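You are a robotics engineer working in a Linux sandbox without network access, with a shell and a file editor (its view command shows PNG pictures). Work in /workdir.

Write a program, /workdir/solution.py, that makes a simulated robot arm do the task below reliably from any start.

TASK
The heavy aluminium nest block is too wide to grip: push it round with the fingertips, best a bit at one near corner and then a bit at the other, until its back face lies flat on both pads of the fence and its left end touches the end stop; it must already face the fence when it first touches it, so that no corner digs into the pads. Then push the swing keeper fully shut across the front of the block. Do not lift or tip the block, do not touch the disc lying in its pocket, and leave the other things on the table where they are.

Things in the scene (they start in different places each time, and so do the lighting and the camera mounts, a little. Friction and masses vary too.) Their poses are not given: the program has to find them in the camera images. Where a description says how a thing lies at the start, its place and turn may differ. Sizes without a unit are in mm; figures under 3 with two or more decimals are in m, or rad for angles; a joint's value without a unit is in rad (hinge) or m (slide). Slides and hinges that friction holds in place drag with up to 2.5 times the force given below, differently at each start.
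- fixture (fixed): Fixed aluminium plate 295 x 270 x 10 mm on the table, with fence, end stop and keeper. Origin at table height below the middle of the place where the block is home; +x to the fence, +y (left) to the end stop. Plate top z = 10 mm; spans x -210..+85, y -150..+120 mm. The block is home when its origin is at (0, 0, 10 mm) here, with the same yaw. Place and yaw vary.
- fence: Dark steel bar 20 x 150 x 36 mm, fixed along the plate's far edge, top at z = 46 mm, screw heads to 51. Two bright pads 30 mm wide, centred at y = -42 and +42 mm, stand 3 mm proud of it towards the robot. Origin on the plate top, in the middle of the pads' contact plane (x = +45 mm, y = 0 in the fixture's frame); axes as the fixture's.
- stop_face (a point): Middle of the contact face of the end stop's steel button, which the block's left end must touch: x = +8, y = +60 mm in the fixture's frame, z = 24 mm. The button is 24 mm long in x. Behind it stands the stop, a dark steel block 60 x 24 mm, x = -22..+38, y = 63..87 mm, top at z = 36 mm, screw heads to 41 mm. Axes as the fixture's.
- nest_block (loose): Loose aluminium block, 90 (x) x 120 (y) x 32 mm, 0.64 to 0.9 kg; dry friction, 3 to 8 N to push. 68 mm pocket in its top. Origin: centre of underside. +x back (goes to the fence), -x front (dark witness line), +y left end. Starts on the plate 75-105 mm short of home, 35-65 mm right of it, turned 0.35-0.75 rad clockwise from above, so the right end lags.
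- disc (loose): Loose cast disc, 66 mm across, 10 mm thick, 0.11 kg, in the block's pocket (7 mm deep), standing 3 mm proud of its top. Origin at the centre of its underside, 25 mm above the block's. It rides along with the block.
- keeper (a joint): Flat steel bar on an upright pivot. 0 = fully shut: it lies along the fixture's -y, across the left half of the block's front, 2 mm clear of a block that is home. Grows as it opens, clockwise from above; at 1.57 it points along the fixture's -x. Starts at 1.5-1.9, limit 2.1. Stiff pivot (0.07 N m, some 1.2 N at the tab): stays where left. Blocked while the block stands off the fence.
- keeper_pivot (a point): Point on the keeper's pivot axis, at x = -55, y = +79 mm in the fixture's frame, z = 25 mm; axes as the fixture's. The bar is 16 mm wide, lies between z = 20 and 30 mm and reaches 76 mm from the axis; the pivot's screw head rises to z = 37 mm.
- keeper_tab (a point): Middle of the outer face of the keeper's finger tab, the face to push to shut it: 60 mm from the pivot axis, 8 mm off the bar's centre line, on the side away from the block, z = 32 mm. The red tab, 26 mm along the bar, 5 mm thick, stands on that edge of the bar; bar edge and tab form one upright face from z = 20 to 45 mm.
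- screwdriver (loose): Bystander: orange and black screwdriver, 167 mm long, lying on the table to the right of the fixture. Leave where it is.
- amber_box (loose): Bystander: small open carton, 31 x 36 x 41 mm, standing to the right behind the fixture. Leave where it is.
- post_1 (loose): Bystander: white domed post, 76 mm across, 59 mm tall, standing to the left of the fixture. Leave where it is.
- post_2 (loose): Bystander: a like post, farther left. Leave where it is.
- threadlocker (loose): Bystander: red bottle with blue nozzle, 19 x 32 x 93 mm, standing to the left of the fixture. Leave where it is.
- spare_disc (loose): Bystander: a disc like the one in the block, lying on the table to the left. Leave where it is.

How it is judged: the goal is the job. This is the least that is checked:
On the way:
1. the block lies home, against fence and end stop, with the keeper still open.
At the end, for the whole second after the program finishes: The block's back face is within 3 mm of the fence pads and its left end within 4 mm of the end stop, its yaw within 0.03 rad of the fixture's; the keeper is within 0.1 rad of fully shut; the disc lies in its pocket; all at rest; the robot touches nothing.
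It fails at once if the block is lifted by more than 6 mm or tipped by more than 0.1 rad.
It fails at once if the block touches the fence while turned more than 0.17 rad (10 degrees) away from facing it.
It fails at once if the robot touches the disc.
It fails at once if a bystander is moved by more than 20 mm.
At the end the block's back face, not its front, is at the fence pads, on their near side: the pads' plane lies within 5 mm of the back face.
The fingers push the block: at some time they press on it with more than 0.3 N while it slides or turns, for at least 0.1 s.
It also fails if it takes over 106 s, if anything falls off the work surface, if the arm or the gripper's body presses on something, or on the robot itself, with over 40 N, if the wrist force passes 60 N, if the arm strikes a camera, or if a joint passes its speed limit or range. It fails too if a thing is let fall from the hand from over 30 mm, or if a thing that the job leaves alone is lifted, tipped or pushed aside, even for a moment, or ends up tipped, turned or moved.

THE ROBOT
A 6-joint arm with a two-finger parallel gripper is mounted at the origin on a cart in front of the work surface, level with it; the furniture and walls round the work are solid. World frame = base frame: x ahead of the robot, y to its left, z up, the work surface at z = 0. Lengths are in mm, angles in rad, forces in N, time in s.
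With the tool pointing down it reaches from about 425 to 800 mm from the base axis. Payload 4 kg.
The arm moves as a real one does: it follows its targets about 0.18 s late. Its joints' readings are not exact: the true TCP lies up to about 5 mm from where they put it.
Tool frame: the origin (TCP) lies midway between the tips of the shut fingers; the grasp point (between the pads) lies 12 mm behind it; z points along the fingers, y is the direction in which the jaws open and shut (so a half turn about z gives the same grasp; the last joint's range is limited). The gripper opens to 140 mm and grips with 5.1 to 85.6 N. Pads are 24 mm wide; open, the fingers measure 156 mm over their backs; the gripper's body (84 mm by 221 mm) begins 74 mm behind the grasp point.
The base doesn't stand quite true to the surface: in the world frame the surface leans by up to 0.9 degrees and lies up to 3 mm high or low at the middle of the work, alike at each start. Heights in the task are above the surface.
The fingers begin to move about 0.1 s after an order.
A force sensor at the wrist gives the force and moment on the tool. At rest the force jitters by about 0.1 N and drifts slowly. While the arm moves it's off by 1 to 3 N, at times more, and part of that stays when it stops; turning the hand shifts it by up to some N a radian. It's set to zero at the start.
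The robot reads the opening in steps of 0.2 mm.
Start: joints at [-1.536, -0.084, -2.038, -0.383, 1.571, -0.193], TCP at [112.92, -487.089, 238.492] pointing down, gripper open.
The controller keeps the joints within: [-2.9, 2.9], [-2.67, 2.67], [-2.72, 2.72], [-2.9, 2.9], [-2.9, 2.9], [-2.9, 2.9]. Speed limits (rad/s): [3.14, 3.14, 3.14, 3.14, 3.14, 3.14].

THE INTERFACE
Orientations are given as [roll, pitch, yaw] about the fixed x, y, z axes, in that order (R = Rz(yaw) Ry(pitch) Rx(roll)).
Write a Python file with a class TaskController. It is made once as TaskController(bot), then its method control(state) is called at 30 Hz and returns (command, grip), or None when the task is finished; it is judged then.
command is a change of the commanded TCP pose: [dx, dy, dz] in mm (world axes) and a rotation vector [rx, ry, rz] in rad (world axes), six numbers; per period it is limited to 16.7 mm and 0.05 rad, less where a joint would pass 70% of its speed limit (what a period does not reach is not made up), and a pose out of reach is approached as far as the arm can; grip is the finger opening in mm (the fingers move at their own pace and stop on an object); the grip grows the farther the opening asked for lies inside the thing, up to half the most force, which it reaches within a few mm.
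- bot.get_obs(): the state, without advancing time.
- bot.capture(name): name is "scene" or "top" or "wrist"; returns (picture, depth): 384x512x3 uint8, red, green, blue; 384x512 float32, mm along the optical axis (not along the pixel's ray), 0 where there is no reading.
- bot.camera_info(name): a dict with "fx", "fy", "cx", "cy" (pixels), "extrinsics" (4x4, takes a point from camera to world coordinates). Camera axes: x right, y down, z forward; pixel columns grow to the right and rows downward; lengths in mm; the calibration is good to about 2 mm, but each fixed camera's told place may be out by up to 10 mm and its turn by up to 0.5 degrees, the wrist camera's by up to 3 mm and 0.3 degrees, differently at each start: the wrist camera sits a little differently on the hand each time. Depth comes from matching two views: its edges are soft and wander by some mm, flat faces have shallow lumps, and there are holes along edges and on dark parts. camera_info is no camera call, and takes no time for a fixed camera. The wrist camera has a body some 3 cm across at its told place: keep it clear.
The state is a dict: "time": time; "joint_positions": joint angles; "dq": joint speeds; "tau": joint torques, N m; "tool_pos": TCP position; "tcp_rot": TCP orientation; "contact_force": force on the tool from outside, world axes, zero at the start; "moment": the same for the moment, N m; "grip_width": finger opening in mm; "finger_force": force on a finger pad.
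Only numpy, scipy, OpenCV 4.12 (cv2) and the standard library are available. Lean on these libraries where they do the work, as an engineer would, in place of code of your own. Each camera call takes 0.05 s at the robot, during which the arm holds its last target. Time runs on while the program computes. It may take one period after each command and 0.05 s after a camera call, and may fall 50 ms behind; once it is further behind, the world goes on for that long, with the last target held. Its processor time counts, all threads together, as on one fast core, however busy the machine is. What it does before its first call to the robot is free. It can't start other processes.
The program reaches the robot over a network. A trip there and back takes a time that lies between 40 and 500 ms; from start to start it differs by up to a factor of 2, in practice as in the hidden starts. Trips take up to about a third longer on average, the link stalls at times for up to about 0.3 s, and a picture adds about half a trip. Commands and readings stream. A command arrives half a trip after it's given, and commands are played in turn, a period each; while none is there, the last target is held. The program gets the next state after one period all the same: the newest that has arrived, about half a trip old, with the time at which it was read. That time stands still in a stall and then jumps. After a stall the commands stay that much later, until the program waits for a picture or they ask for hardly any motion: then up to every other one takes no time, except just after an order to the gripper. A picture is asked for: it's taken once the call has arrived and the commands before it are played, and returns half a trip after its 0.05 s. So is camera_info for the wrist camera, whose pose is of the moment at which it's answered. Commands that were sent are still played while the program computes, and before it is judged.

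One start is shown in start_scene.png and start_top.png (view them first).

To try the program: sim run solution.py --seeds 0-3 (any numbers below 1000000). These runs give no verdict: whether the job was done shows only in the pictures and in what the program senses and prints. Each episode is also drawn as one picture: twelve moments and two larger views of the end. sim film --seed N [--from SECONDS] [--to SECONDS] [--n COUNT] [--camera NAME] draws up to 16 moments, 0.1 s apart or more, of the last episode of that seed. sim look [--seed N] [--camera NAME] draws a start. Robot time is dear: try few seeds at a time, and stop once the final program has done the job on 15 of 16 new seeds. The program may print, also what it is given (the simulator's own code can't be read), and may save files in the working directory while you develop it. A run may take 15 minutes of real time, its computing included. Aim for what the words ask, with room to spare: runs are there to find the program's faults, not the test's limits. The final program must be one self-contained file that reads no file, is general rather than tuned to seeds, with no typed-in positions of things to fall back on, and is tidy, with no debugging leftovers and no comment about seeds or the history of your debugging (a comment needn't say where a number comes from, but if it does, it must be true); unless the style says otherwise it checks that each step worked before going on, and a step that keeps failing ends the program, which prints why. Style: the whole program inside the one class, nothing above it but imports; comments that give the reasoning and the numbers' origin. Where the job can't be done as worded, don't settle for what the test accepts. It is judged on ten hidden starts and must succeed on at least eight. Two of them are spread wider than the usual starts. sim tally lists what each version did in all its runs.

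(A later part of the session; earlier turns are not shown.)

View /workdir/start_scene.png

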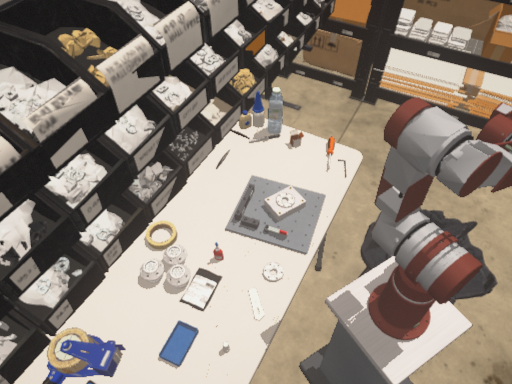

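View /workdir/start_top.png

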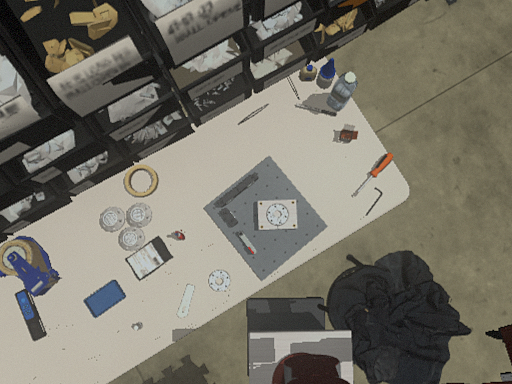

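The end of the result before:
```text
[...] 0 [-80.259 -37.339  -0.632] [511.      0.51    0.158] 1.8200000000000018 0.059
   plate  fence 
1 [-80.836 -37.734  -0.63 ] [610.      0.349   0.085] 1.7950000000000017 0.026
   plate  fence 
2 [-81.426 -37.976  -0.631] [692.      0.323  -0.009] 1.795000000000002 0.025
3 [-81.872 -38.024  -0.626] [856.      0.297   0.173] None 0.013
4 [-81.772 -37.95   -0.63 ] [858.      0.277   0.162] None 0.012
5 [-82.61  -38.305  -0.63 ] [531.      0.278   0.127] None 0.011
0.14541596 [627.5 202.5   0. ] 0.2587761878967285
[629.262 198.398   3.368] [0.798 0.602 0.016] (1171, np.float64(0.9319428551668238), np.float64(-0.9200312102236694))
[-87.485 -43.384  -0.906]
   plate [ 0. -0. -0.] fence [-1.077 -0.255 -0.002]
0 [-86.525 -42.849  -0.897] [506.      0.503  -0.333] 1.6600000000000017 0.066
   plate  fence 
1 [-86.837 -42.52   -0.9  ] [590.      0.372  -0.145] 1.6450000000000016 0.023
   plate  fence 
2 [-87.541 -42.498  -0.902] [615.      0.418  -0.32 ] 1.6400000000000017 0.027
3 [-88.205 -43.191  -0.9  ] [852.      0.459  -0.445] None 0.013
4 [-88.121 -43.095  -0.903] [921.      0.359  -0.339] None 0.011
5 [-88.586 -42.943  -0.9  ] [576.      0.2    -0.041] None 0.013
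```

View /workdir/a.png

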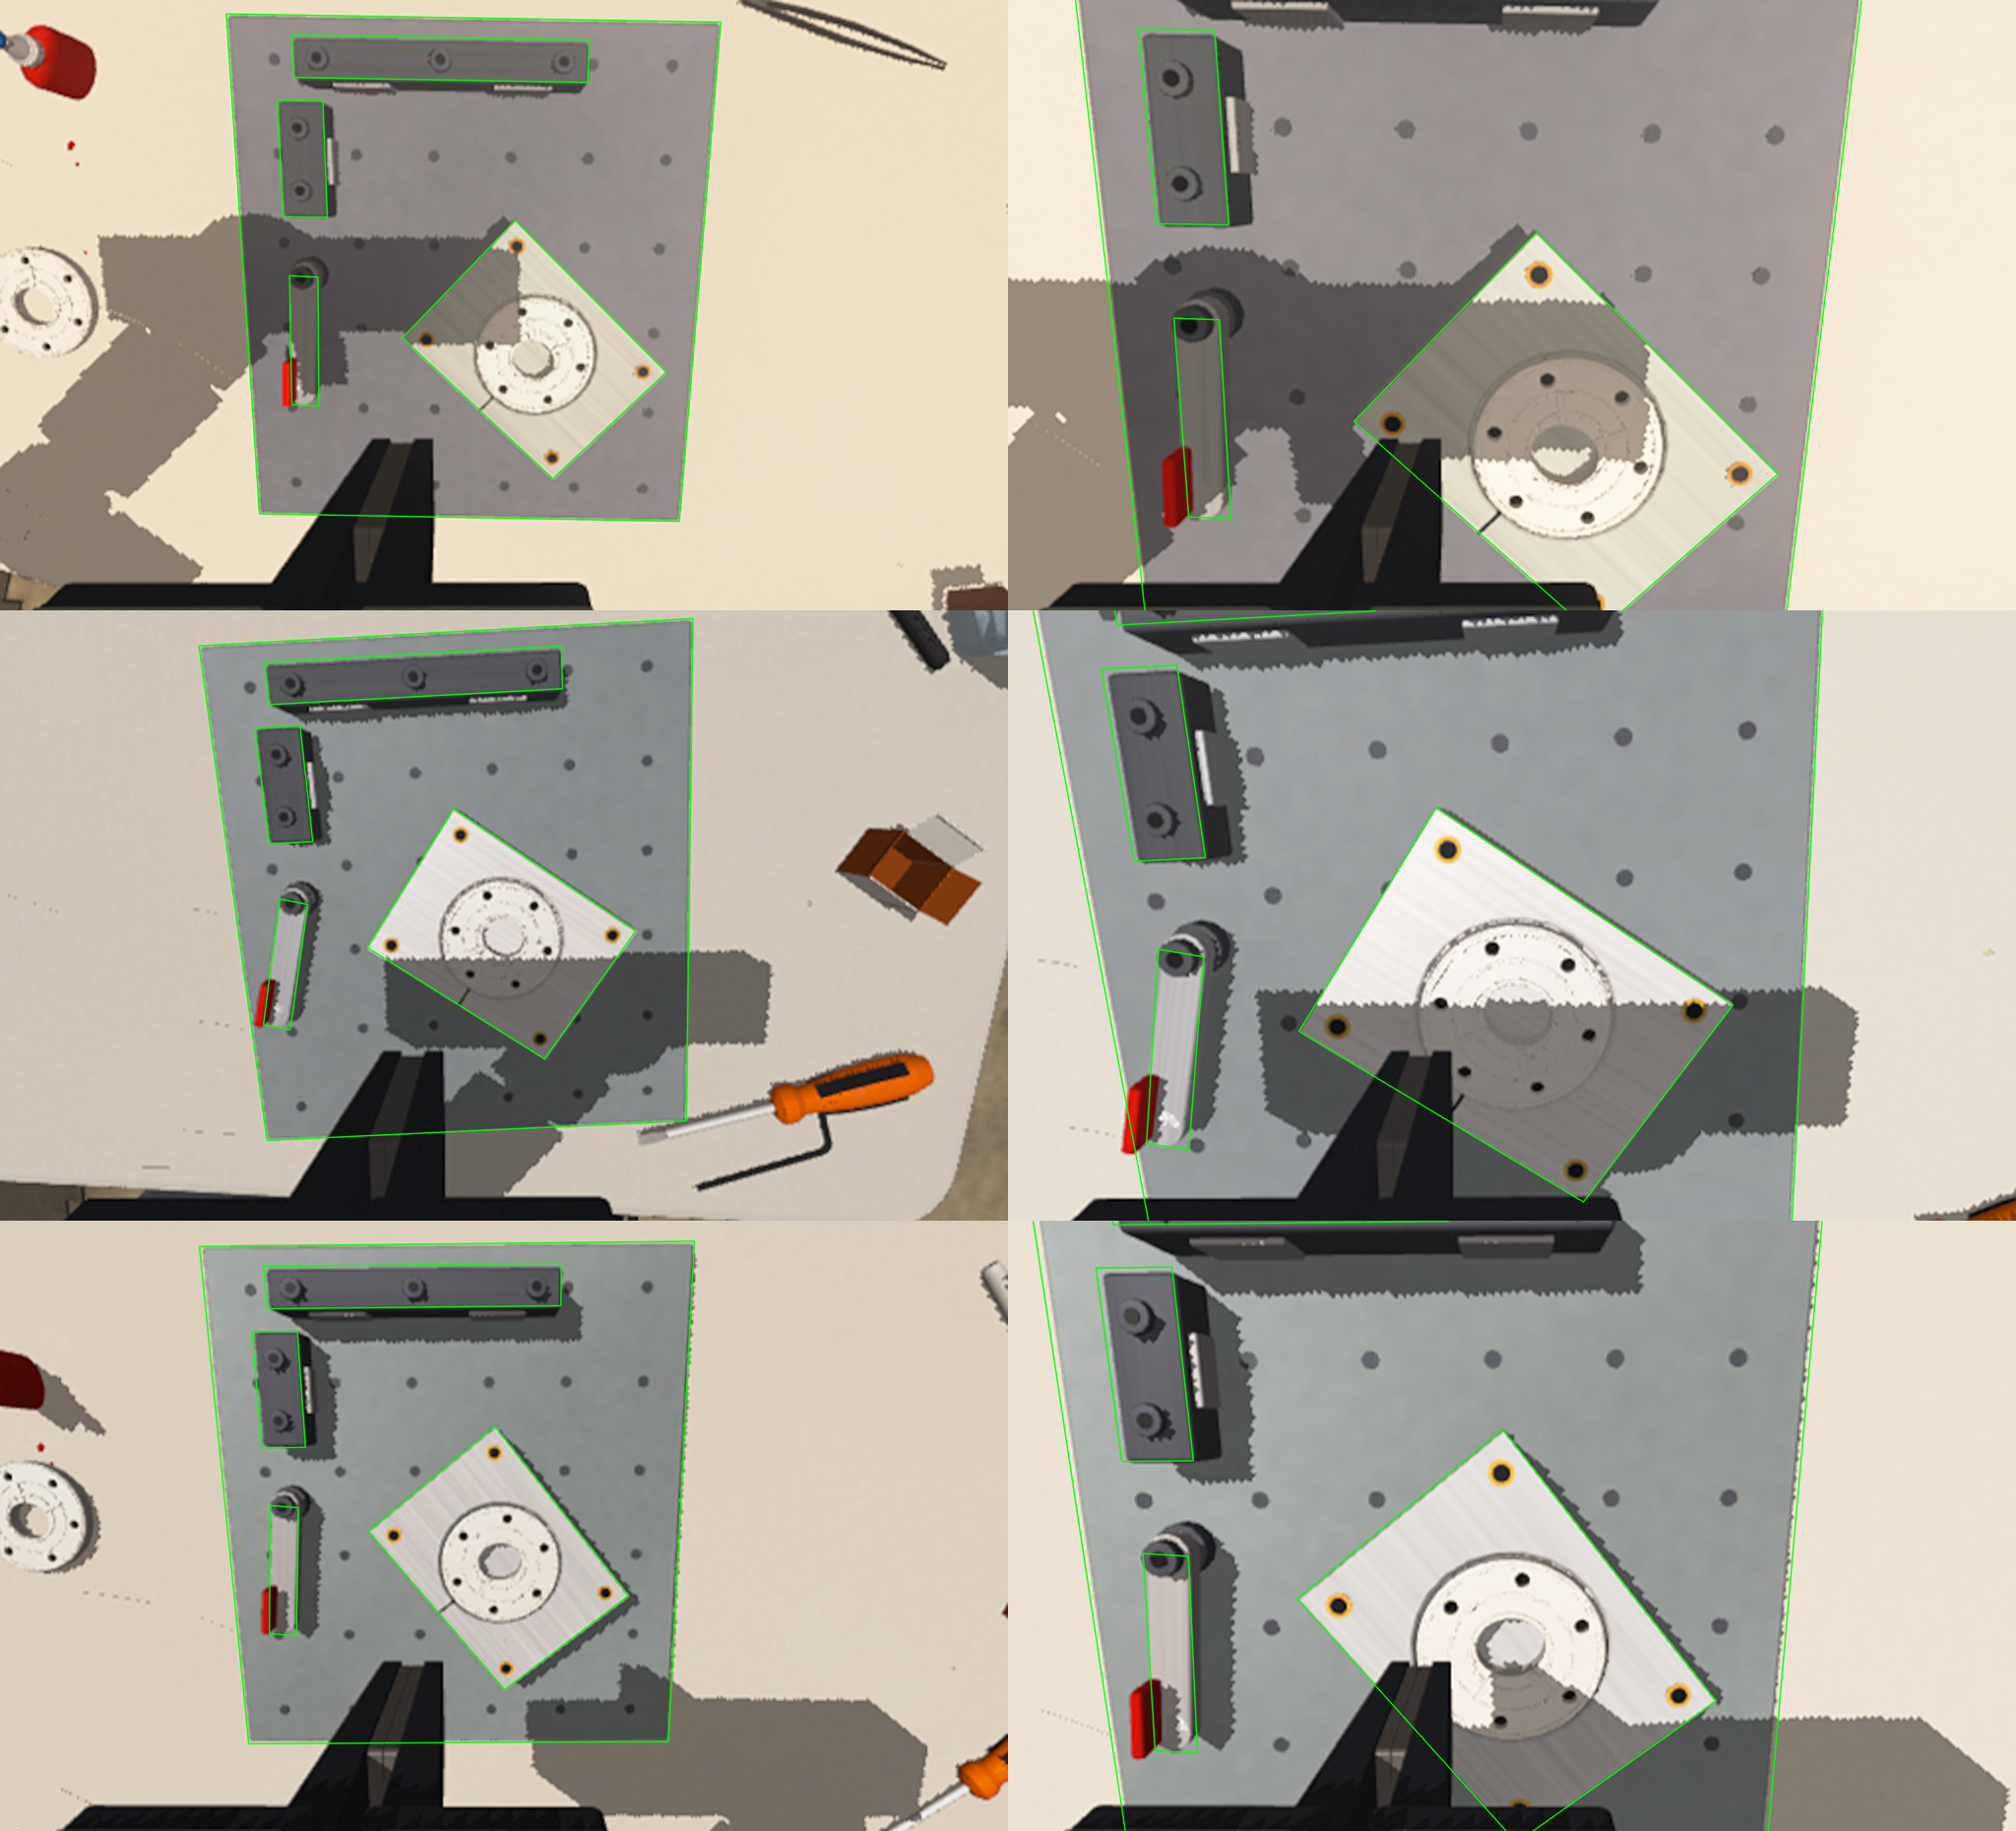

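```bash
cd /workdir; cat > mot.py <<'E'

    FINGER = np.array([12.0, 8.0])
    PUSH_Z, CLEAR_Z = 24, 62
    FRONT, RIGHT = (1, 0), (0, 1)
    GYRATION = 60.0

    def __init__(self, bot):
        self.bot = bot
        self.grip = 0.0
        self.face = None
        self.steps = self.job()

    def control(self, state):
        self.state = state
        command = next(self.steps, None)
        return None if command is None else (command, self.grip)

    @property
    def tip(self):
        return self.to_fixture(self.target)

    def wait(self, seconds):
        for _ in range(round(seconds * self.RATE)):
            yield np.zeros(6)

    def settle(self):
        yield from self.wait(0.4)
        for _ in range(2 * self.RATE):
            if np.abs(self.state["dq"]).max() < 0.01 and np.linalg.norm(self.state["tool_pos"] - self.target) < 2:
                return
            yield np.zeros(6)

    def follow(self, path, speed, turn=np.zeros(3)):
        path = np.vstack([self.target, path])
        run = np.r_[0, np.cumsum(np.linalg.norm(np.diff(path, axis=0), axis=1))]
        count = int(self.RATE * max(1.5 * run[-1] / speed, np.sqrt(6 * run[-1] / 900), 1.5 * np.linalg.norm(turn) / 1.0)) + 1
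        t = np.linspace(0, 1, count + 1)
        share = t * t * (3 - 2 * t)
        for done, part in zip(share[1:], np.diff(share)):
            goal = np.array([np.interp(done * run[-1], run, axis) for axis in path.T])
            step, self.target = goal - self.target, goal
            yield np.r_[step, turn * part]

    def move(self, points, speed):
        yield from self.follow(self.origin + np.atleast_2d(points) @ self.axes.T, speed)

    def turn_to_fixture(self):
        goal = Rotation.from_matrix(self.axes @ np.diag([1, -1, -1]))
        turn, self.hand = (goal * self.hand.inv()).as_rotvec(), goal
        return turn

    def look(self):
        yield from self.settle()
        return self.cloud("wrist")

    def survey(self):
        self.find_fixture()
        yield from self.wait(0.5)
        self.target = np.array(self.state["tool_pos"])
        self.hand = Rotation.from_euler("xyz", self.state["tcp_rot"])
        goal = self.origin + self.axes @ (-75, -15, 270)
        radius, bearing, z = np.linspace(*[(np.hypot(x, y), np.arctan2(y, x), z) for x, y, z in (self.target, goal)], 40).T
        yield from self.follow(np.c_[radius * np.cos(bearing), radius * np.sin(bearing), z], 450, self.turn_to_fixture())
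        view = yield from self.look()
        self.fit_fixture(view)
        self.block = self.fit_block(view, self.guess_block(view))
        self.keeper = self.keeper_angle(view)
        yield from self.follow(self.target - (0, 0, 100), 250, self.turn_to_fixture())

    def set_down(self, xy):
        high = max(self.tip[2], self.CLEAR_Z)
        yield from self.move([*self.tip[:2], high], 150)
        yield from self.move([*xy, self.CLEAR_Z], 250)
        yield from self.move([*xy, self.PUSH_Z], 100)

    def back_off(self):
        if self.face:
            yield from self.move(self.tip - (*(5 * self.rot(self.block[2]) @ self.face), 0), 60)
        self.face = None

    def nudge(self, face, lever, length):
        normal = np.array(face, float)
        along = np.array([normal[1], -normal[0]])
        point = -normal * (45, 60) + lever * along
        pose, track = self.block.copy(), []
        for _ in range(9):
            track.append(pose[:2] + self.rot(pose[2]) @ point)
            last = pose
            pose = pose + np.r_[self.rot(pose[2]) @ normal, lever / self.GYRATION ** 2] * length / 8
        inward = self.rot(self.block[2]) @ normal
        track = np.array(track) - self.FINGER * np.sign(inward)
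        slip = self.tip[:2] - track[0]
        if face == self.face and abs(slip @ self.rot(self.block[2]) @ along) < 4:
            track += slip
        elif face == self.face:
            yield from self.back_off()
            yield from self.move([*(track[0] - 5 * inward), self.PUSH_Z], 80)
        else:
            yield from self.back_off()
            yield from self.set_down(track[0] - 10 * inward)
        self.face = face
        yield from self.move(np.c_[track, np.full(len(track), self.PUSH_Z)], 45)
        view = yield from self.look()
        old = self.block
        self.block = self.fit_block(view, last)
        d=(self.block-old); m=self.rot(-(old[2]+d[2]/2))@d[:2]
        inward = self.rot(self.block[2]) @ normal
        print(round(self.state['time'],1), face, round(lever), round(length), 'pred', last.round(2), 'got', self.block.round(3), 'move', m.round(1), 'c', np.sqrt(abs(lever*(m@normal)/d[2])).round(), 'contact', self.local(self.tip[:2]+self.FINGER*np.sign(inward), self.block).round(1), (self.state['contact_force']@self.axes).round(1))

    def job(self):
        yield from self.survey()
        print(self.state['time'], self.block, self.keeper)
        for _ in range(14):
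            x, y, yaw = self.block
            room = -12 - y
            if x + 45 * np.cos(yaw) + 60 * abs(np.sin(yaw)) > 36: print('near'); return
            if self.face == self.RIGHT and room > 3 or room > 3 and -yaw < 0.8 * room * 34 / self.GYRATION ** 2:
                yield from self.nudge(self.RIGHT, np.clip(-1.3 * yaw * self.GYRATION ** 2 / room, -34, 34), min(room, 15))
            elif abs(yaw) > 0.08:
                yield from self.nudge(self.FRONT, -48 * np.sign(yaw), min(12, abs(yaw) * self.GYRATION ** 2 / 48))
            else:
                break
        yield from self.back_off()
        yield from self.move([*self.tip[:2], self.CLEAR_Z], 150)
        self.grip = 60
        x, y, yaw = self.block
        yield from self.set_down((x - 45 - 12 - 12, y))
        yield from self.move((-57 - 5, y, self.PUSH_Z), 40)
        yield from self.settle()
        f0 = self.state['contact_force']
        for i in range(24):
            yield from self.move(self.tip + (0.5, 0, 0), 40)
            yield from self.wait(.6)
            f = (self.state['contact_force'] - f0) @ self.axes
            print(self.tip.round(1), self.to_fixture(self.state['tool_pos']).round(2), f.round(1))
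            if f[0] < -15: break
        view = yield from self.look()
        print(self.fit_block(view, np.array([0, y, 0])))
        yield from self.move(self.tip - (6, 0, 0), 40)
        yield from self.move([*self.tip[:2], self.CLEAR_Z], 150)
        yield from self.move((-45, -5, 120), 150)
        view = yield from self.look()
        print(self.fit_block(view, np.array([0, y, 0])))
E
cat > dbg.py <<'E'

import pickle, os
_Base = TaskController
class _Rec:
    def __init__(s, bot): s.bot, s.shots = bot, []
    def capture(s, n): s.c = s.bot.capture(n); return s.c
    def camera_info(s, n):
        i = s.bot.camera_info(n); s.shots.append((s.c, i, s.bot.get_obs())); return i
    def get_obs(s): return s.bot.get_obs()
class TaskController(_Base):
    def __init__(s, bot):
        s.rec = _Rec(bot); s.log = []; np.set_printoptions(suppress=True); super().__init__(s.rec)
    def control(s, st):
        try: r = super().control(st)
        except Exception:
            import traceback; print(traceback.format_exc()); r = None
        s.log.append((st, getattr(s, 'target', None)))
        if r is None:
            n = f'/workdir/d/r{s.origin[0]:.0f}_{s.origin[1]:.0f}.pkl'; print(n)
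            pickle.dump((s.log, s.rec.shots, s.origin, s.axes), open(n, 'wb'))
        return r
E
cat core.py mot.py dbg.py > e1.py; sim run e1.py --seeds 0-2
```

```text
seed 0: ran (61.74 s, 0.43 s of it while the program computed)
  peaks (forces smoothed over 0.04 s; joint_speed as a share of its limit): {'wrist_N': 27.98, 'joint_speed': 0.22}
  printed:
    7.5917 [-80.668058   -37.71196626  -0.62531876] 1.8200000000000018
    12.7 (1, 0) 48 12 pred [-70.48 -44.03  -0.47] got [-73.903 -42.367  -0.43 ] move [ 8.2 -0.6] c 45.0 contact [-42.9 -46.5] [-2.7 -0.1  2.2]
    16.1 (1, 0) 48 12 pred [-62.68 -46.59  -0.27] got [-64.807 -43.91   -0.23 ] move [9.1 1.5] c 47.0 contact [-41.8 -47.2] [-2.2  0.8  1.3]
    22.1 (0, 1) 34 15 pred [-62.29 -29.13  -0.09] got [-64.339 -33.296  -0.118] move [-1.4 10.5] c 56.0 contact [ 36.9 -54.7] [-0.6 -1.6 -0.3]
    26.2 (0, 1) 26 15 pred [-63.28 -18.34  -0.01] got [-64.707 -22.606  -0.023] move [-1.1 10.6] c 54.0 contact [ 28.  -55.4] [-0.9 -1.7 -0.7]
    30.1 (0, 1) 10 11 pred [-64.6  -12.     0.01] got [-64.586 -16.464  -0.008] move [0.  6.1] c 64.0 contact [ 11.1 -55.4] [-1.  -1.9 -0.4]
    33.1 (0, 1) 8 4 pred [-64.57 -12.     0.  ] got [-64.167 -11.749  -0.003] move [0.4 4.7] c 90.0 contact [ 11.1 -55.6] [-0.3 -1.8 -0.1]
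    [-61.5 -11.7  24. ] [-64.15 -15.79  29.91] [-0.2  0.1  0.4]
    [-61.  -11.7  24. ] [-63.68 -15.83  29.92] [-0.2 -0.4  0.4]
    [-60.5 -11.7  24. ] [-63.12 -15.8   29.94] [-0.3 -0.4  0.6]
    [-60.  -11.7  24. ] [-62.61 -15.73  29.9 ] [-0.4 -0.6  0.7]
    [-59.5 -11.7  24. ] [-62.11 -15.7   29.89] [-0.5 -0.3  1. ]
    [-59.  -11.7  24. ] [-61.61 -15.7   29.89] [-0.8 -0.   1.2]
    [-58.5 -11.7  24. ] [-61.11 -15.7   29.87] [-0.7 -0.3  1.2]
    [-58.  -11.7  24. ] [-60.6  -15.71  29.9 ] [-0.7 -0.4  1.1]
    [-57.5 -11.7  24. ] [-60.11 -15.69  29.89] [-0.6 -0.4  1. ]
    [-57.  -11.7  24. ] [-59.63 -15.7   29.87] [-0.7 -0.3  1.4]
    [-56.5 -11.7  24. ] [-59.14 -15.71  29.87] [-0.7 -0.1  1.2]
    [-56.  -11.7  24. ] [-58.64 -15.72  29.87] [-0.5 -0.2  1.3]
    [-55.5 -11.7  24. ] [-58.14 -15.7   29.87] [-0.5 -0.3  1.5]
    [-55.  -11.7  24. ] [-57.63 -15.7   29.87] [-0.5 -0.2  1.1]
    [-54.5 -11.7  24. ] [-57.14 -15.7   29.86] [-0.7 -0.2  1.1]
    [-54.  -11.7  24. ] [-56.94 -15.73  29.83] [-4.1  1.9  4.7]
    [-53.5 -11.7  24. ] [-56.9  -15.76  29.82] [-8.9  4.9 10.1]
    [-53.  -11.7  24. ] [-56.89 -15.8   29.76] [-13.3   7.4  14.5]
    [-52.5 -11.7  24. ] [-56.86 -15.84  29.73] [-17.5  10.3  19.1]
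    [ -1.40998981 -12.10989663   0.00168532]
    [ -1.17149413 -11.69975346   0.0028966 ]
    /workdir/d/r626_62.pkl
seed 1: ran (65.44 s, 0.42 s of it while the program computed)
  peaks (forces smoothed over 0.04 s; joint_speed as a share of its limit): {'wrist_N': 25.29, 'joint_speed': 0.24}
  printed:
    7.8583 [-96.08449819 -52.47347906  -0.7521967 ] 1.6050000000000015
    13.0 (1, 0) 48 12 pred [-86.78 -60.03  -0.59] got [-89.747 -57.511  -0.585] move [ 8.1 -0. ] c 48.0 contact [-41.5 -48.1] [-0.9  1.2  1.5]
    16.4 (1, 0) 48 12 pred [-79.31 -63.41  -0.42] got [-81.299 -60.709  -0.381] move [9.  1.1] c 46.0 contact [-40.8 -48.6] [-1.9 -0.2  0.8]
    19.9 (1, 0) 48 12 pred [-69.89 -64.38  -0.22] got [-71.98  -61.725  -0.181] move [9.2 1.6] c 47.0 contact [-40.4 -49.8] [-0.5  1.4  0.4]
    25.6 (0, 1) 17 15 pred [-69.74 -46.9   -0.11] got [-70.39  -48.447  -0.12 ] move [-0.4 13.4] c 61.0 contact [ 18.  -58.2] [ 0.2 -1.8  0.5]
    29.0 (0, 1) 15 15 pred [-69.02 -33.51  -0.06] got [-69.714 -33.542  -0.042] move [-0.5 14.9] c 54.0 contact [ 18.  -58.6] [ 1.1 -1.9  1.4]
    32.9 (0, 1) 9 15 pred [-69.34 -18.55  -0.  ] got [-68.833 -19.597  -0.012] move [ 0.5 14. ] c 65.0 contact [  9.  -58.9] [-0.  -1.  -0.7]
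    35.9 (0, 1) 7 8 pred [-68.79 -12.     0.  ] got [-68.163 -11.737  -0.005] move [0.6 7.9] c 94.0 contact [  8.9 -59.1] [ 0.8 -0.8 -0.8]
    [-61.5 -11.7  24. ] [-65.   -15.09  29.95] [-0.4 -0.2  0.4]
    [-61.  -11.7  24. ] [-64.53 -15.11  29.95] [-0.5 -0.4  0.3]
    [-60.5 -11.7  24. ] [-64.   -15.08  29.94] [-0.5 -0.9  0.3]
    [-60.  -11.7  24. ] [-63.48 -15.03  29.93] [-0.4 -0.5  0.7]
    [-59.5 -11.7  24. ] [-62.97 -14.97  29.91] [-0.6 -0.5  1.1]
    [-59.  -11.7  24. ] [-62.46 -14.97  29.9 ] [-0.7 -0.5  1.2]
    [-58.5 -11.7  24. ] [-61.97 -15.    29.92] [-0.7 -0.7  1.4]
    [-58.  -11.7  24. ] [-61.47 -14.99  29.92] [-0.5 -0.6  1.4]
    [-57.5 -11.7  24. ] [-60.97 -14.99  29.91] [-0.8 -0.7  1.4]
    [-57.  -11.7  24. ] [-60.48 -15.    29.91] [-0.8 -0.6  1.7]
    [-56.5 -11.7  24. ] [-59.98 -14.99  29.91] [-0.7 -0.5  1.6]
    [-56.  -11.7  24. ] [-59.51 -15.01  29.9 ] [-0.7 -0.4  1.7]
    [-55.5 -11.7  24. ] [-59.01 -15.    29.9 ] [-0.8 -0.7  1.5]
    [-55.  -11.7  24. ] [-58.49 -14.98  29.9 ] [-0.7 -0.6  1.5]
    [-54.5 -11.7  24. ] [-57.99 -14.98  29.9 ] [-0.8 -0.5  1.5]
    [-54.  -11.7  24. ] [-57.48 -14.98  29.9 ] [-0.6 -0.4  1.2]
    [-53.5 -11.7  24. ] [-57.32 -15.01  29.84] [-4.7  1.9  5.2]
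    [-53.  -11.7  24. ] [-57.27 -15.04  29.84] [-9.3  4.8 10.1]
    [-52.5 -11.7  24. ] [-57.22 -15.14  29.79] [-13.    7.   13.6]
    [-52.  -11.7  24. ] [-57.2  -15.35  29.75] [-16.4   8.7  16.9]
    [ -1.56628335 -12.15310548  -0.00378502]
    [ -0.87787402 -12.1616297    0.00419516]
    /workdir/d/r625_218.pkl
seed 2: ran (73.33 s, 0.43 s of it while the program computed)
  peaks (forces smoothed over 0.04 s; joint_speed as a share of its limit): {'wrist_N': 29.38, 'joint_speed': 0.26}
  printed:
    7.7667 [-86.88859026 -43.17538978  -0.89471263] 1.650000000000002
    12.8 (1, 0) 48 12 pred [-78.75 -51.98  -0.73] got [-80.851 -49.884  -0.693] move [ 9.  -0.4] c 46.0 contact [-44.  -46.3] [-2.3  1.4  2.7]
    16.3 (1, 0) 48 12 pred [-71.11 -56.88  -0.53] got [-72.824 -53.909  -0.492] move [8.9 1.1] c 46.0 contact [-42.7 -46.5] [-2.3  0.6  1.3]
    19.9 (1, 0) 48 12 pred [-61.89 -58.82  -0.33] got [-64.127 -55.889  -0.294] move [8.8 1.5] c 46.0 contact [-41.3 -47.4] [-1.3  0.9 -0.1]
    25.8 (0, 1) 31 15 pred [-60.61 -41.32  -0.16] got [-62.716 -46.273  -0.176] move [-0.9  9.7] c 51.0 contact [ 33.3 -54.4] [ 0.4 -3.1  2.4]
    30.0 (0, 1) 24 15 pred [-60.74 -31.41  -0.08] got [-62.116 -35.9    -0.098] move [-0.8 10.4] c 56.0 contact [ 26.2 -54.9] [-0.2 -1.8 -0.8]
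    34.0 (0, 1) 19 15 pred [-61.18 -20.93  -0.02] got [-61.983 -25.314  -0.035] move [-0.6 10.6] c 57.0 contact [ 20.8 -55.3] [-0.1 -1.9 -0.5]
    38.0 (0, 1) 12 13 pred [-61.78 -12.     0.01] got [-61.833 -16.257  -0.007] move [-0.   9.1] c 63.0 contact [ 13.2 -55.5] [-0.5 -2.  -0.5]
    41.6 (0, 1) 7 4 pred [-61.82 -12.     0.  ] got [-61.853 -16.102  -0.01 ] move [-0.   0.2] c 18.0 contact [  8.2 -55.8] [-0.1  0.  -0.3]
    44.6 (0, 1) 12 4 pred [-61.83 -12.     0.  ] got [-61.173 -12.059  -0.007] move [0.6 4. ] c 112.0 contact [  8.1 -55.6] [-0.7 -2.1 -0.2]
    [-61.5 -12.1  24. ] [-64.17 -16.19  30.02] [ 0.  -0.   0.5]
    [-61.  -12.1  24. ] [-63.74 -16.25  29.99] [-0.6 -0.4  1.6]
    [-60.5 -12.1  24. ] [-63.22 -16.2   29.97] [-0.6 -0.9  2.1]
    [-60.  -12.1  24. ] [-62.68 -16.1   29.99] [-1.1 -1.4  2.7]
    [-59.5 -12.1  24. ] [-62.17 -16.    29.94] [-1.2 -1.1  3.4]
    [-59.  -12.1  24. ] [-61.65 -15.97  29.93] [-1.5 -0.8  4. ]
    [-58.5 -12.1  24. ] [-61.18 -15.95  29.9 ] [-1.2 -0.8  4.4]
    [-58.  -12.1  24. ] [-60.66 -15.94  29.91] [-1.5 -0.5  4.9]
    [-57.5 -12.1  24. ] [-60.2  -15.97  29.9 ] [-1.5 -0.5  4.8]
    [-57.  -12.1  24. ] [-59.72 -16.01  29.89] [-1.6 -0.6  4.9]
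    [-56.5 -12.1  24. ] [-59.22 -16.03  29.89] [-1.7 -0.6  4.9]
    [-56.  -12.1  24. ] [-58.74 -16.02  29.89] [-1.6 -0.7  4.8]
    [-55.5 -12.1  24. ] [-58.23 -16.05  29.89] [-1.6 -0.6  4.7]
    [-55.  -12.1  24. ] [-57.75 -16.03  29.87] [-1.5 -0.6  4.9]
    [-54.5 -12.1  24. ] [-57.24 -16.02  29.88] [-1.5 -0.8  4.8]
    [-54.  -12.1  24. ] [-56.74 -16.    29.87] [-1.4 -1.   4.8]
    [-53.5 -12.1  24. ] [-56.64 -16.01  29.83] [-7.5  1.2 10.1]
    [-53.  -12.1  24. ] [-56.58 -16.05  29.81] [-13.1   3.3  15.7]
    [-52.5 -12.1  24. ] [-56.52 -16.07  29.8 ] [-18.9   5.9  21.2]
    [ -0.99176357 -12.52898687   0.00063804]
    [ -0.60667746 -12.37109705   0.00072023]
    /workdir/d/r629_199.pkl
seed 0 drawn, picture: /workdir/pics/film_10_0.png
seed 1 drawn, picture: /workdir/pics/film_10_1.png
seed 2 drawn, picture: /workdir/pics/film_10_2.png
3 run
```

```bash
cd /workdir; python3 - <<'E'
import pickle,numpy as np
np.set_printoptions(suppress=True,precision=2,linewidth=170)
log,sh,o,ax=pickle.load(open('d/r626_62.pkl','rb'))
for s,t in log[:50:2]: print(round(s['time'],2),s['tool_pos'],t,s['tcp_rot']*100,abs(s['dq']).max().round(4))
print()
for s,t in log[120:330:3]: print(round(s['time'],2),(s['tool_pos']-o)@ax,(t-o)@ax,s['contact_force']@ax,abs(s['dq']).max().round(4))
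E
```

View /workdir/pics/film_10_2.png

```text
0.0 [ 112.81 -482.32  232.65] None [-313.88    1.37 -134.29] 0.002
0.52 [ 112.81 -482.29  232.6 ] None [-313.88    1.38 -134.29] 0.0012
0.59 [ 112.8  -482.3   232.61] None [-313.89    1.38 -134.29] 0.0006
0.66 [ 112.79 -482.3   232.6 ] None [-313.88    1.38 -134.29] 0.0018
0.71 [ 112.79 -482.3   232.62] None [-313.89    1.38 -134.29] 0.0019
0.79 [ 112.8  -482.31  232.62] None [-313.88    1.38 -134.29] 0.0012
0.84 [ 112.8  -482.3   232.62] None [-313.89    1.38 -134.29] 0.0012
0.92 [ 112.81 -482.3   232.63] None [-313.89    1.38 -134.29] 0.001
0.98 [ 112.79 -482.3   232.62] [ 113.85 -482.17  232.69] [-313.88    1.38 -134.29] 0.001
1.05 [ 112.8  -482.3   232.62] [ 116.95 -481.77  232.87] [-313.88    1.38 -134.29] 0.0014
1.12 [ 112.79 -482.29  232.61] [ 122.   -481.13  233.15] [-313.88    1.38 -134.29] 0.001
1.18 [ 112.8  -482.3   232.62] [ 128.9  -480.25  233.53] [-313.89    1.38 -134.29] 0.0016
1.24 [ 112.88 -482.29  232.62] [ 137.53 -478.88  234.01] [-313.9     1.39 -134.27] 0.0129
1.3 [ 113.83 -482.55  233.21] [ 147.8  -477.17  234.59] [-313.92    1.28 -133.99] 0.0548
1.39 [ 117.92 -484.    236.29] [ 159.56 -474.82  235.25] [-314.05    0.61 -132.86] 0.1259
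1.46 [ 122.98 -484.34  237.83] [ 172.72 -471.88  235.98] [-314.11    0.31 -131.47] 0.1811
1.52 [ 128.82 -483.95  238.47] [ 187.14 -468.25  236.79] [-314.13    0.21 -129.86] 0.2279
1.59 [ 138.32 -483.03  239.41] [ 202.68 -463.82  237.67] [-314.14    0.05 -127.26] 0.2862
1.66 [ 148.5  -481.48  240.17] [ 219.21 -458.5   238.61] [-314.12   -0.01 -124.47] 0.3325
1.73 [ 160.05 -479.19  240.76] [ 236.58 -452.22  239.61] [-314.1    -0.02 -121.26] 0.3756
1.77 [ 169.61 -477.06  241.22] [ 254.63 -444.91  240.66] [-314.08   -0.02 -118.6 ] 0.4077
1.85 [ 185.3  -473.2   242.11] [ 273.21 -436.53  241.75] [-314.06   -0.05 -114.2 ] 0.45
1.93 [ 202.42 -468.36  243.06] [ 292.17 -427.05  242.87] [-314.03   -0.09 -109.36] 0.4914
1.99 [ 218.71 -463.11  243.96] [ 311.36 -416.45  244.04] [-314.01   -0.11 -104.7 ] 0.5231
2.05 [ 233.69 -457.77  244.8 ] [ 330.59 -404.68  245.22] [-313.99   -0.15 -100.37] 0.5493

4.46 [-72.41 -21.2  273.75] [-69.36 -16.74 267.97] [-0.72 -0.07 -0.22] 0.0056
4.56 [-72.28 -21.07 273.8 ] [-69.36 -16.74 267.97] [-0.49 -0.01 -0.27] 0.003
4.66 [-72.18 -20.95 273.82] [-69.36 -16.74 267.97] [-0.85 -0.2  -0.03] 0.0026
4.76 [-72.08 -20.84 273.84] [-69.36 -16.74 267.97] [-0.91 -0.08 -0.24] 0.0023
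4.86 [-72.02 -20.78 273.87] [-69.36 -16.74 267.97] [-0.92 -0.07 -0.29] 0.0009
4.96 [-71.99 -20.73 273.85] [-69.36 -16.74 267.97] [-0.82 -0.03 -0.14] 0.0018
5.06 [-71.99 -20.71 273.84] [-69.36 -16.74 267.97] [-0.87 -0.03 -0.32] 0.0008
5.16 [-71.97 -20.72 273.87] [-69.36 -16.74 267.97] [-1.07  0.   -0.24] 0.0015
5.25 [-71.97 -20.7  273.86] [-69.36 -16.74 267.97] [-1.14 -0.18 -0.17] 0.0007
5.35 [-71.97 -20.69 273.85] [-69.36 -16.74 267.97] [-0.61  0.03  0.16] 0.0016
5.46 [-71.97 -20.7  273.85] [-69.36 -16.74 267.97] [-1.07 -0.2  -0.16] 0.0015
5.56 [-71.98 -20.7  273.84] [-69.36 -16.74 267.97] [-0.8  -0.16 -0.09] 0.0015
5.66 [-71.96 -20.7  273.86] [-69.36 -16.74 267.97] [-0.69 -0.19 -0.2 ] 0.0008
5.75 [-71.97 -20.71 273.87] [-69.36 -16.74 267.97] [-0.86 -0.1  -0.28] 0.001
5.86 [-71.96 -20.7  273.88] [-69.36 -16.74 267.97] [-0.73  0.01 -0.1 ] 0.0011
5.95 [-71.97 -20.7  273.85] [-69.36 -16.74 267.97] [-0.82 -0.14 -0.16] 0.0014
6.06 [-71.97 -20.69 273.86] [-69.36 -16.74 267.97] [-0.83 -0.1  -0.1 ] 0.0009
6.16 [-71.96 -20.69 273.85] [-69.36 -16.74 267.97] [-0.79 -0.08 -0.13] 0.0014
6.26 [-71.97 -20.71 273.85] [-69.36 -16.74 267.97] [-0.83 -0.03 -0.15] 0.0006
6.36 [-71.97 -20.69 273.84] [-69.37 -16.74 267.5 ] [-0.86 -0.11 -0.24] 0.0015
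6.86 [-71.98 -20.73 273.87] [-69.47 -16.71 261.11] [-1.08  0.04 -0.16] 0.001
6.95 [-71.96 -20.7  273.84] [-69.65 -16.67 248.84] [-0.92  0.05  0.04] 0.0014
7.06 [-71.63 -21.06 273.29] [-69.9  -16.61 232.77] [-0.97 -0.15  0.83] 0.1305
7.16 [-71.42 -21.3  268.05] [-70.17 -16.54 214.98] [0.31 0.59 2.54] 0.2866
7.25 [-71.82 -20.68 257.73] [-70.43 -16.48 197.53] [-0.84  0.68 -0.59] 0.4062
7.36 [-71.73 -20.52 242.73] [-70.66 -16.42 182.5 ] [-0.37 -0.41  1.2 ] 0.5423
7.45 [-72.04 -20.38 227.33] [-70.83 -16.38 171.96] [-0.37  1.49  0.29] 0.5852
7.56 [-72.52 -20.07 208.55] [-70.89 -16.37 167.98] [-0.03  0.13 -0.77] 0.5708
7.66 [-73.02 -19.81 193.03] [-72.09 -16.62 166.63] [-1.55  0.07 -0.66] 0.473
7.76 [-73.57 -19.47 181.26] [-77.88 -17.85 160.13] [-0.84  0.59 -0.31] 0.3026
7.84 [-73.81 -19.33 175.9 ] [-87.46 -19.89 149.39] [-0.51  0.06 -0.84] 0.1661
7.95 [-74.05 -20.62 174.12] [-99.68 -22.48 135.68] [-0.13  0.28  0.89] 0.1861
8.06 [-78.91 -22.17 168.43] [-113.41  -25.4   120.28] [0.13 0.43 0.16] 0.3001
8.15 [-86.73 -23.73 159.27] [-127.51  -28.4   104.46] [-1.82  0.22  0.15] 0.4214
8.26 [-98.5  -26.56 145.96] [-140.87  -31.23   89.48] [-0.04 -1.13  0.28] 0.5397
8.36 [-111.39  -29.47  131.35] [-152.33  -33.67   76.62] [-2.36 -1.45  0.45] 0.6087
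8.45 [-123.9   -32.23  117.23] [-160.77  -35.46   67.15] [-2.25  0.53  0.46] 0.6306
8.56 [-138.35  -35.34  101.01] [-165.05  -36.37   62.35] [-1.52 -0.92 -0.35] 0.6006
8.63 [-147.48  -37.23   90.84] [-165.36  -36.43   60.7 ] [-1.83 -1.89 -1.64] 0.5364
8.75 [-158.88  -39.4    78.17] [-165.36  -36.43   54.83] [-0.28 -0.56 -0.24] 0.3715
8.85 [-164.73  -40.41   71.67] [-165.36  -36.43   46.15] [-1.79  0.5  -1.39] 0.1983
8.96 [-166.21  -41.28   68.5 ] [-165.36  -36.43   36.77] [-1.33 -0.5   0.49] 0.1909
9.06 [-166.59  -41.47   63.26] [-165.36  -36.43   28.8 ] [-1.7  -0.02  0.73] 0.251
9.14 [-167.06  -41.01   56.32] [-165.36  -36.43   24.34] [-0.44 -0.3   0.91] 0.3045
9.25 [-167.53  -40.61   46.27] [-165.06  -36.65   24.  ] [-0.81 -0.08  0.08] 0.3177
9.35 [-167.9   -40.29   37.9 ] [-163.61  -37.7    24.  ] [-0.48 -0.38 -0.51] 0.2582
9.45 [-168.35  -39.78   32.16] [-161.2   -39.44   24.  ] [-0.81  0.07 -0.31] 0.1265
9.55 [-168.02  -40.14   30.35] [-158.11  -41.67   24.  ] [-0.75  0.05 -0.52] 0.0453
9.66 [-166.68  -41.95   30.49] [-155.4   -44.97   24.  ] [-1.   -0.77  0.19] 0.0583
9.76 [-164.65  -43.5    30.69] [-152.76  -48.59   24.  ] [-0.84 -0.26  0.22] 0.0962
9.86 [-162.19  -45.02   30.28] [-150.09  -51.99   24.  ] [-1.36  0.24 -0.13] 0.1276
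9.96 [-159.66  -47.57   30.03] [-147.65  -54.91   24.  ] [-2.86  1.25  1.02] 0.1372
10.05 [-157.3   -50.74   30.03] [-145.69  -57.14   24.  ] [-2.28  1.1   1.08] 0.1576
10.15 [-154.6   -54.08   29.98] [-144.49  -58.46   24.  ] [-1.96  1.14  1.18] 0.1535
10.26 [-151.84  -57.4    29.96] [-144.24  -58.74   24.  ] [-2.98  1.2   1.51] 0.1361
10.35 [-149.86  -59.7    29.94] [-144.24  -58.74   24.  ] [-2.79 -0.02  1.76] 0.1077
10.46 [-148.16  -61.53   29.87] [-144.24  -58.74   24.  ] [-2.39  0.46  1.88] 0.0607
10.56 [-147.4   -62.35   29.87] [-144.24  -58.74   24.  ] [-2.58  0.54  2.28] 0.0234
10.66 [-147.12  -62.6    29.89] [-144.24  -58.74   24.  ] [-2.61  0.11  2.31] 0.0069
10.75 [-147.03  -62.66   29.88] [-144.24  -58.74   24.  ] [-2.91  0.58  2.25] 0.0033
10.86 [-146.98  -62.72   29.9 ] [-144.24  -58.74   24.  ] [-2.77  0.31  2.22] 0.0008
10.96 [-146.96  -62.73   29.87] [-144.24  -58.74   24.  ] [-2.79  0.32  2.05] 0.0012
11.06 [-146.93  -62.75   29.89] [-144.24  -58.74   24.  ] [-2.86  0.05  2.1 ] 0.0015
11.16 [-146.92  -62.74   29.88] [-144.24  -58.74   24.  ] [-3.05  0.42  2.24] 0.0012
11.25 [-146.9   -62.77   29.9 ] [-144.24  -58.74   24.  ] [-2.97  0.26  2.13] 0.0008
11.36 [-146.91  -62.78   29.9 ] [-144.24  -58.74   24.  ] [-3.05  0.44  2.22] 0.0014
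11.45 [-146.9   -62.75   29.89] [-144.24  -58.74   24.  ] [-3.11  0.47  2.25] 0.0012
11.56 [-146.92  -62.75   29.88] [-144.24  -58.74   24.  ] [-3.21  0.22  2.41] 0.0005
11.66 [-146.91  -62.74   29.88] [-144.24  -58.74   24.  ] [-3.2   0.25  2.43] 0.0015
11.74 [-146.91  -62.75   29.88] [-144.24  -58.74   24.  ] [-3.19  0.31  2.21] 0.0015
```

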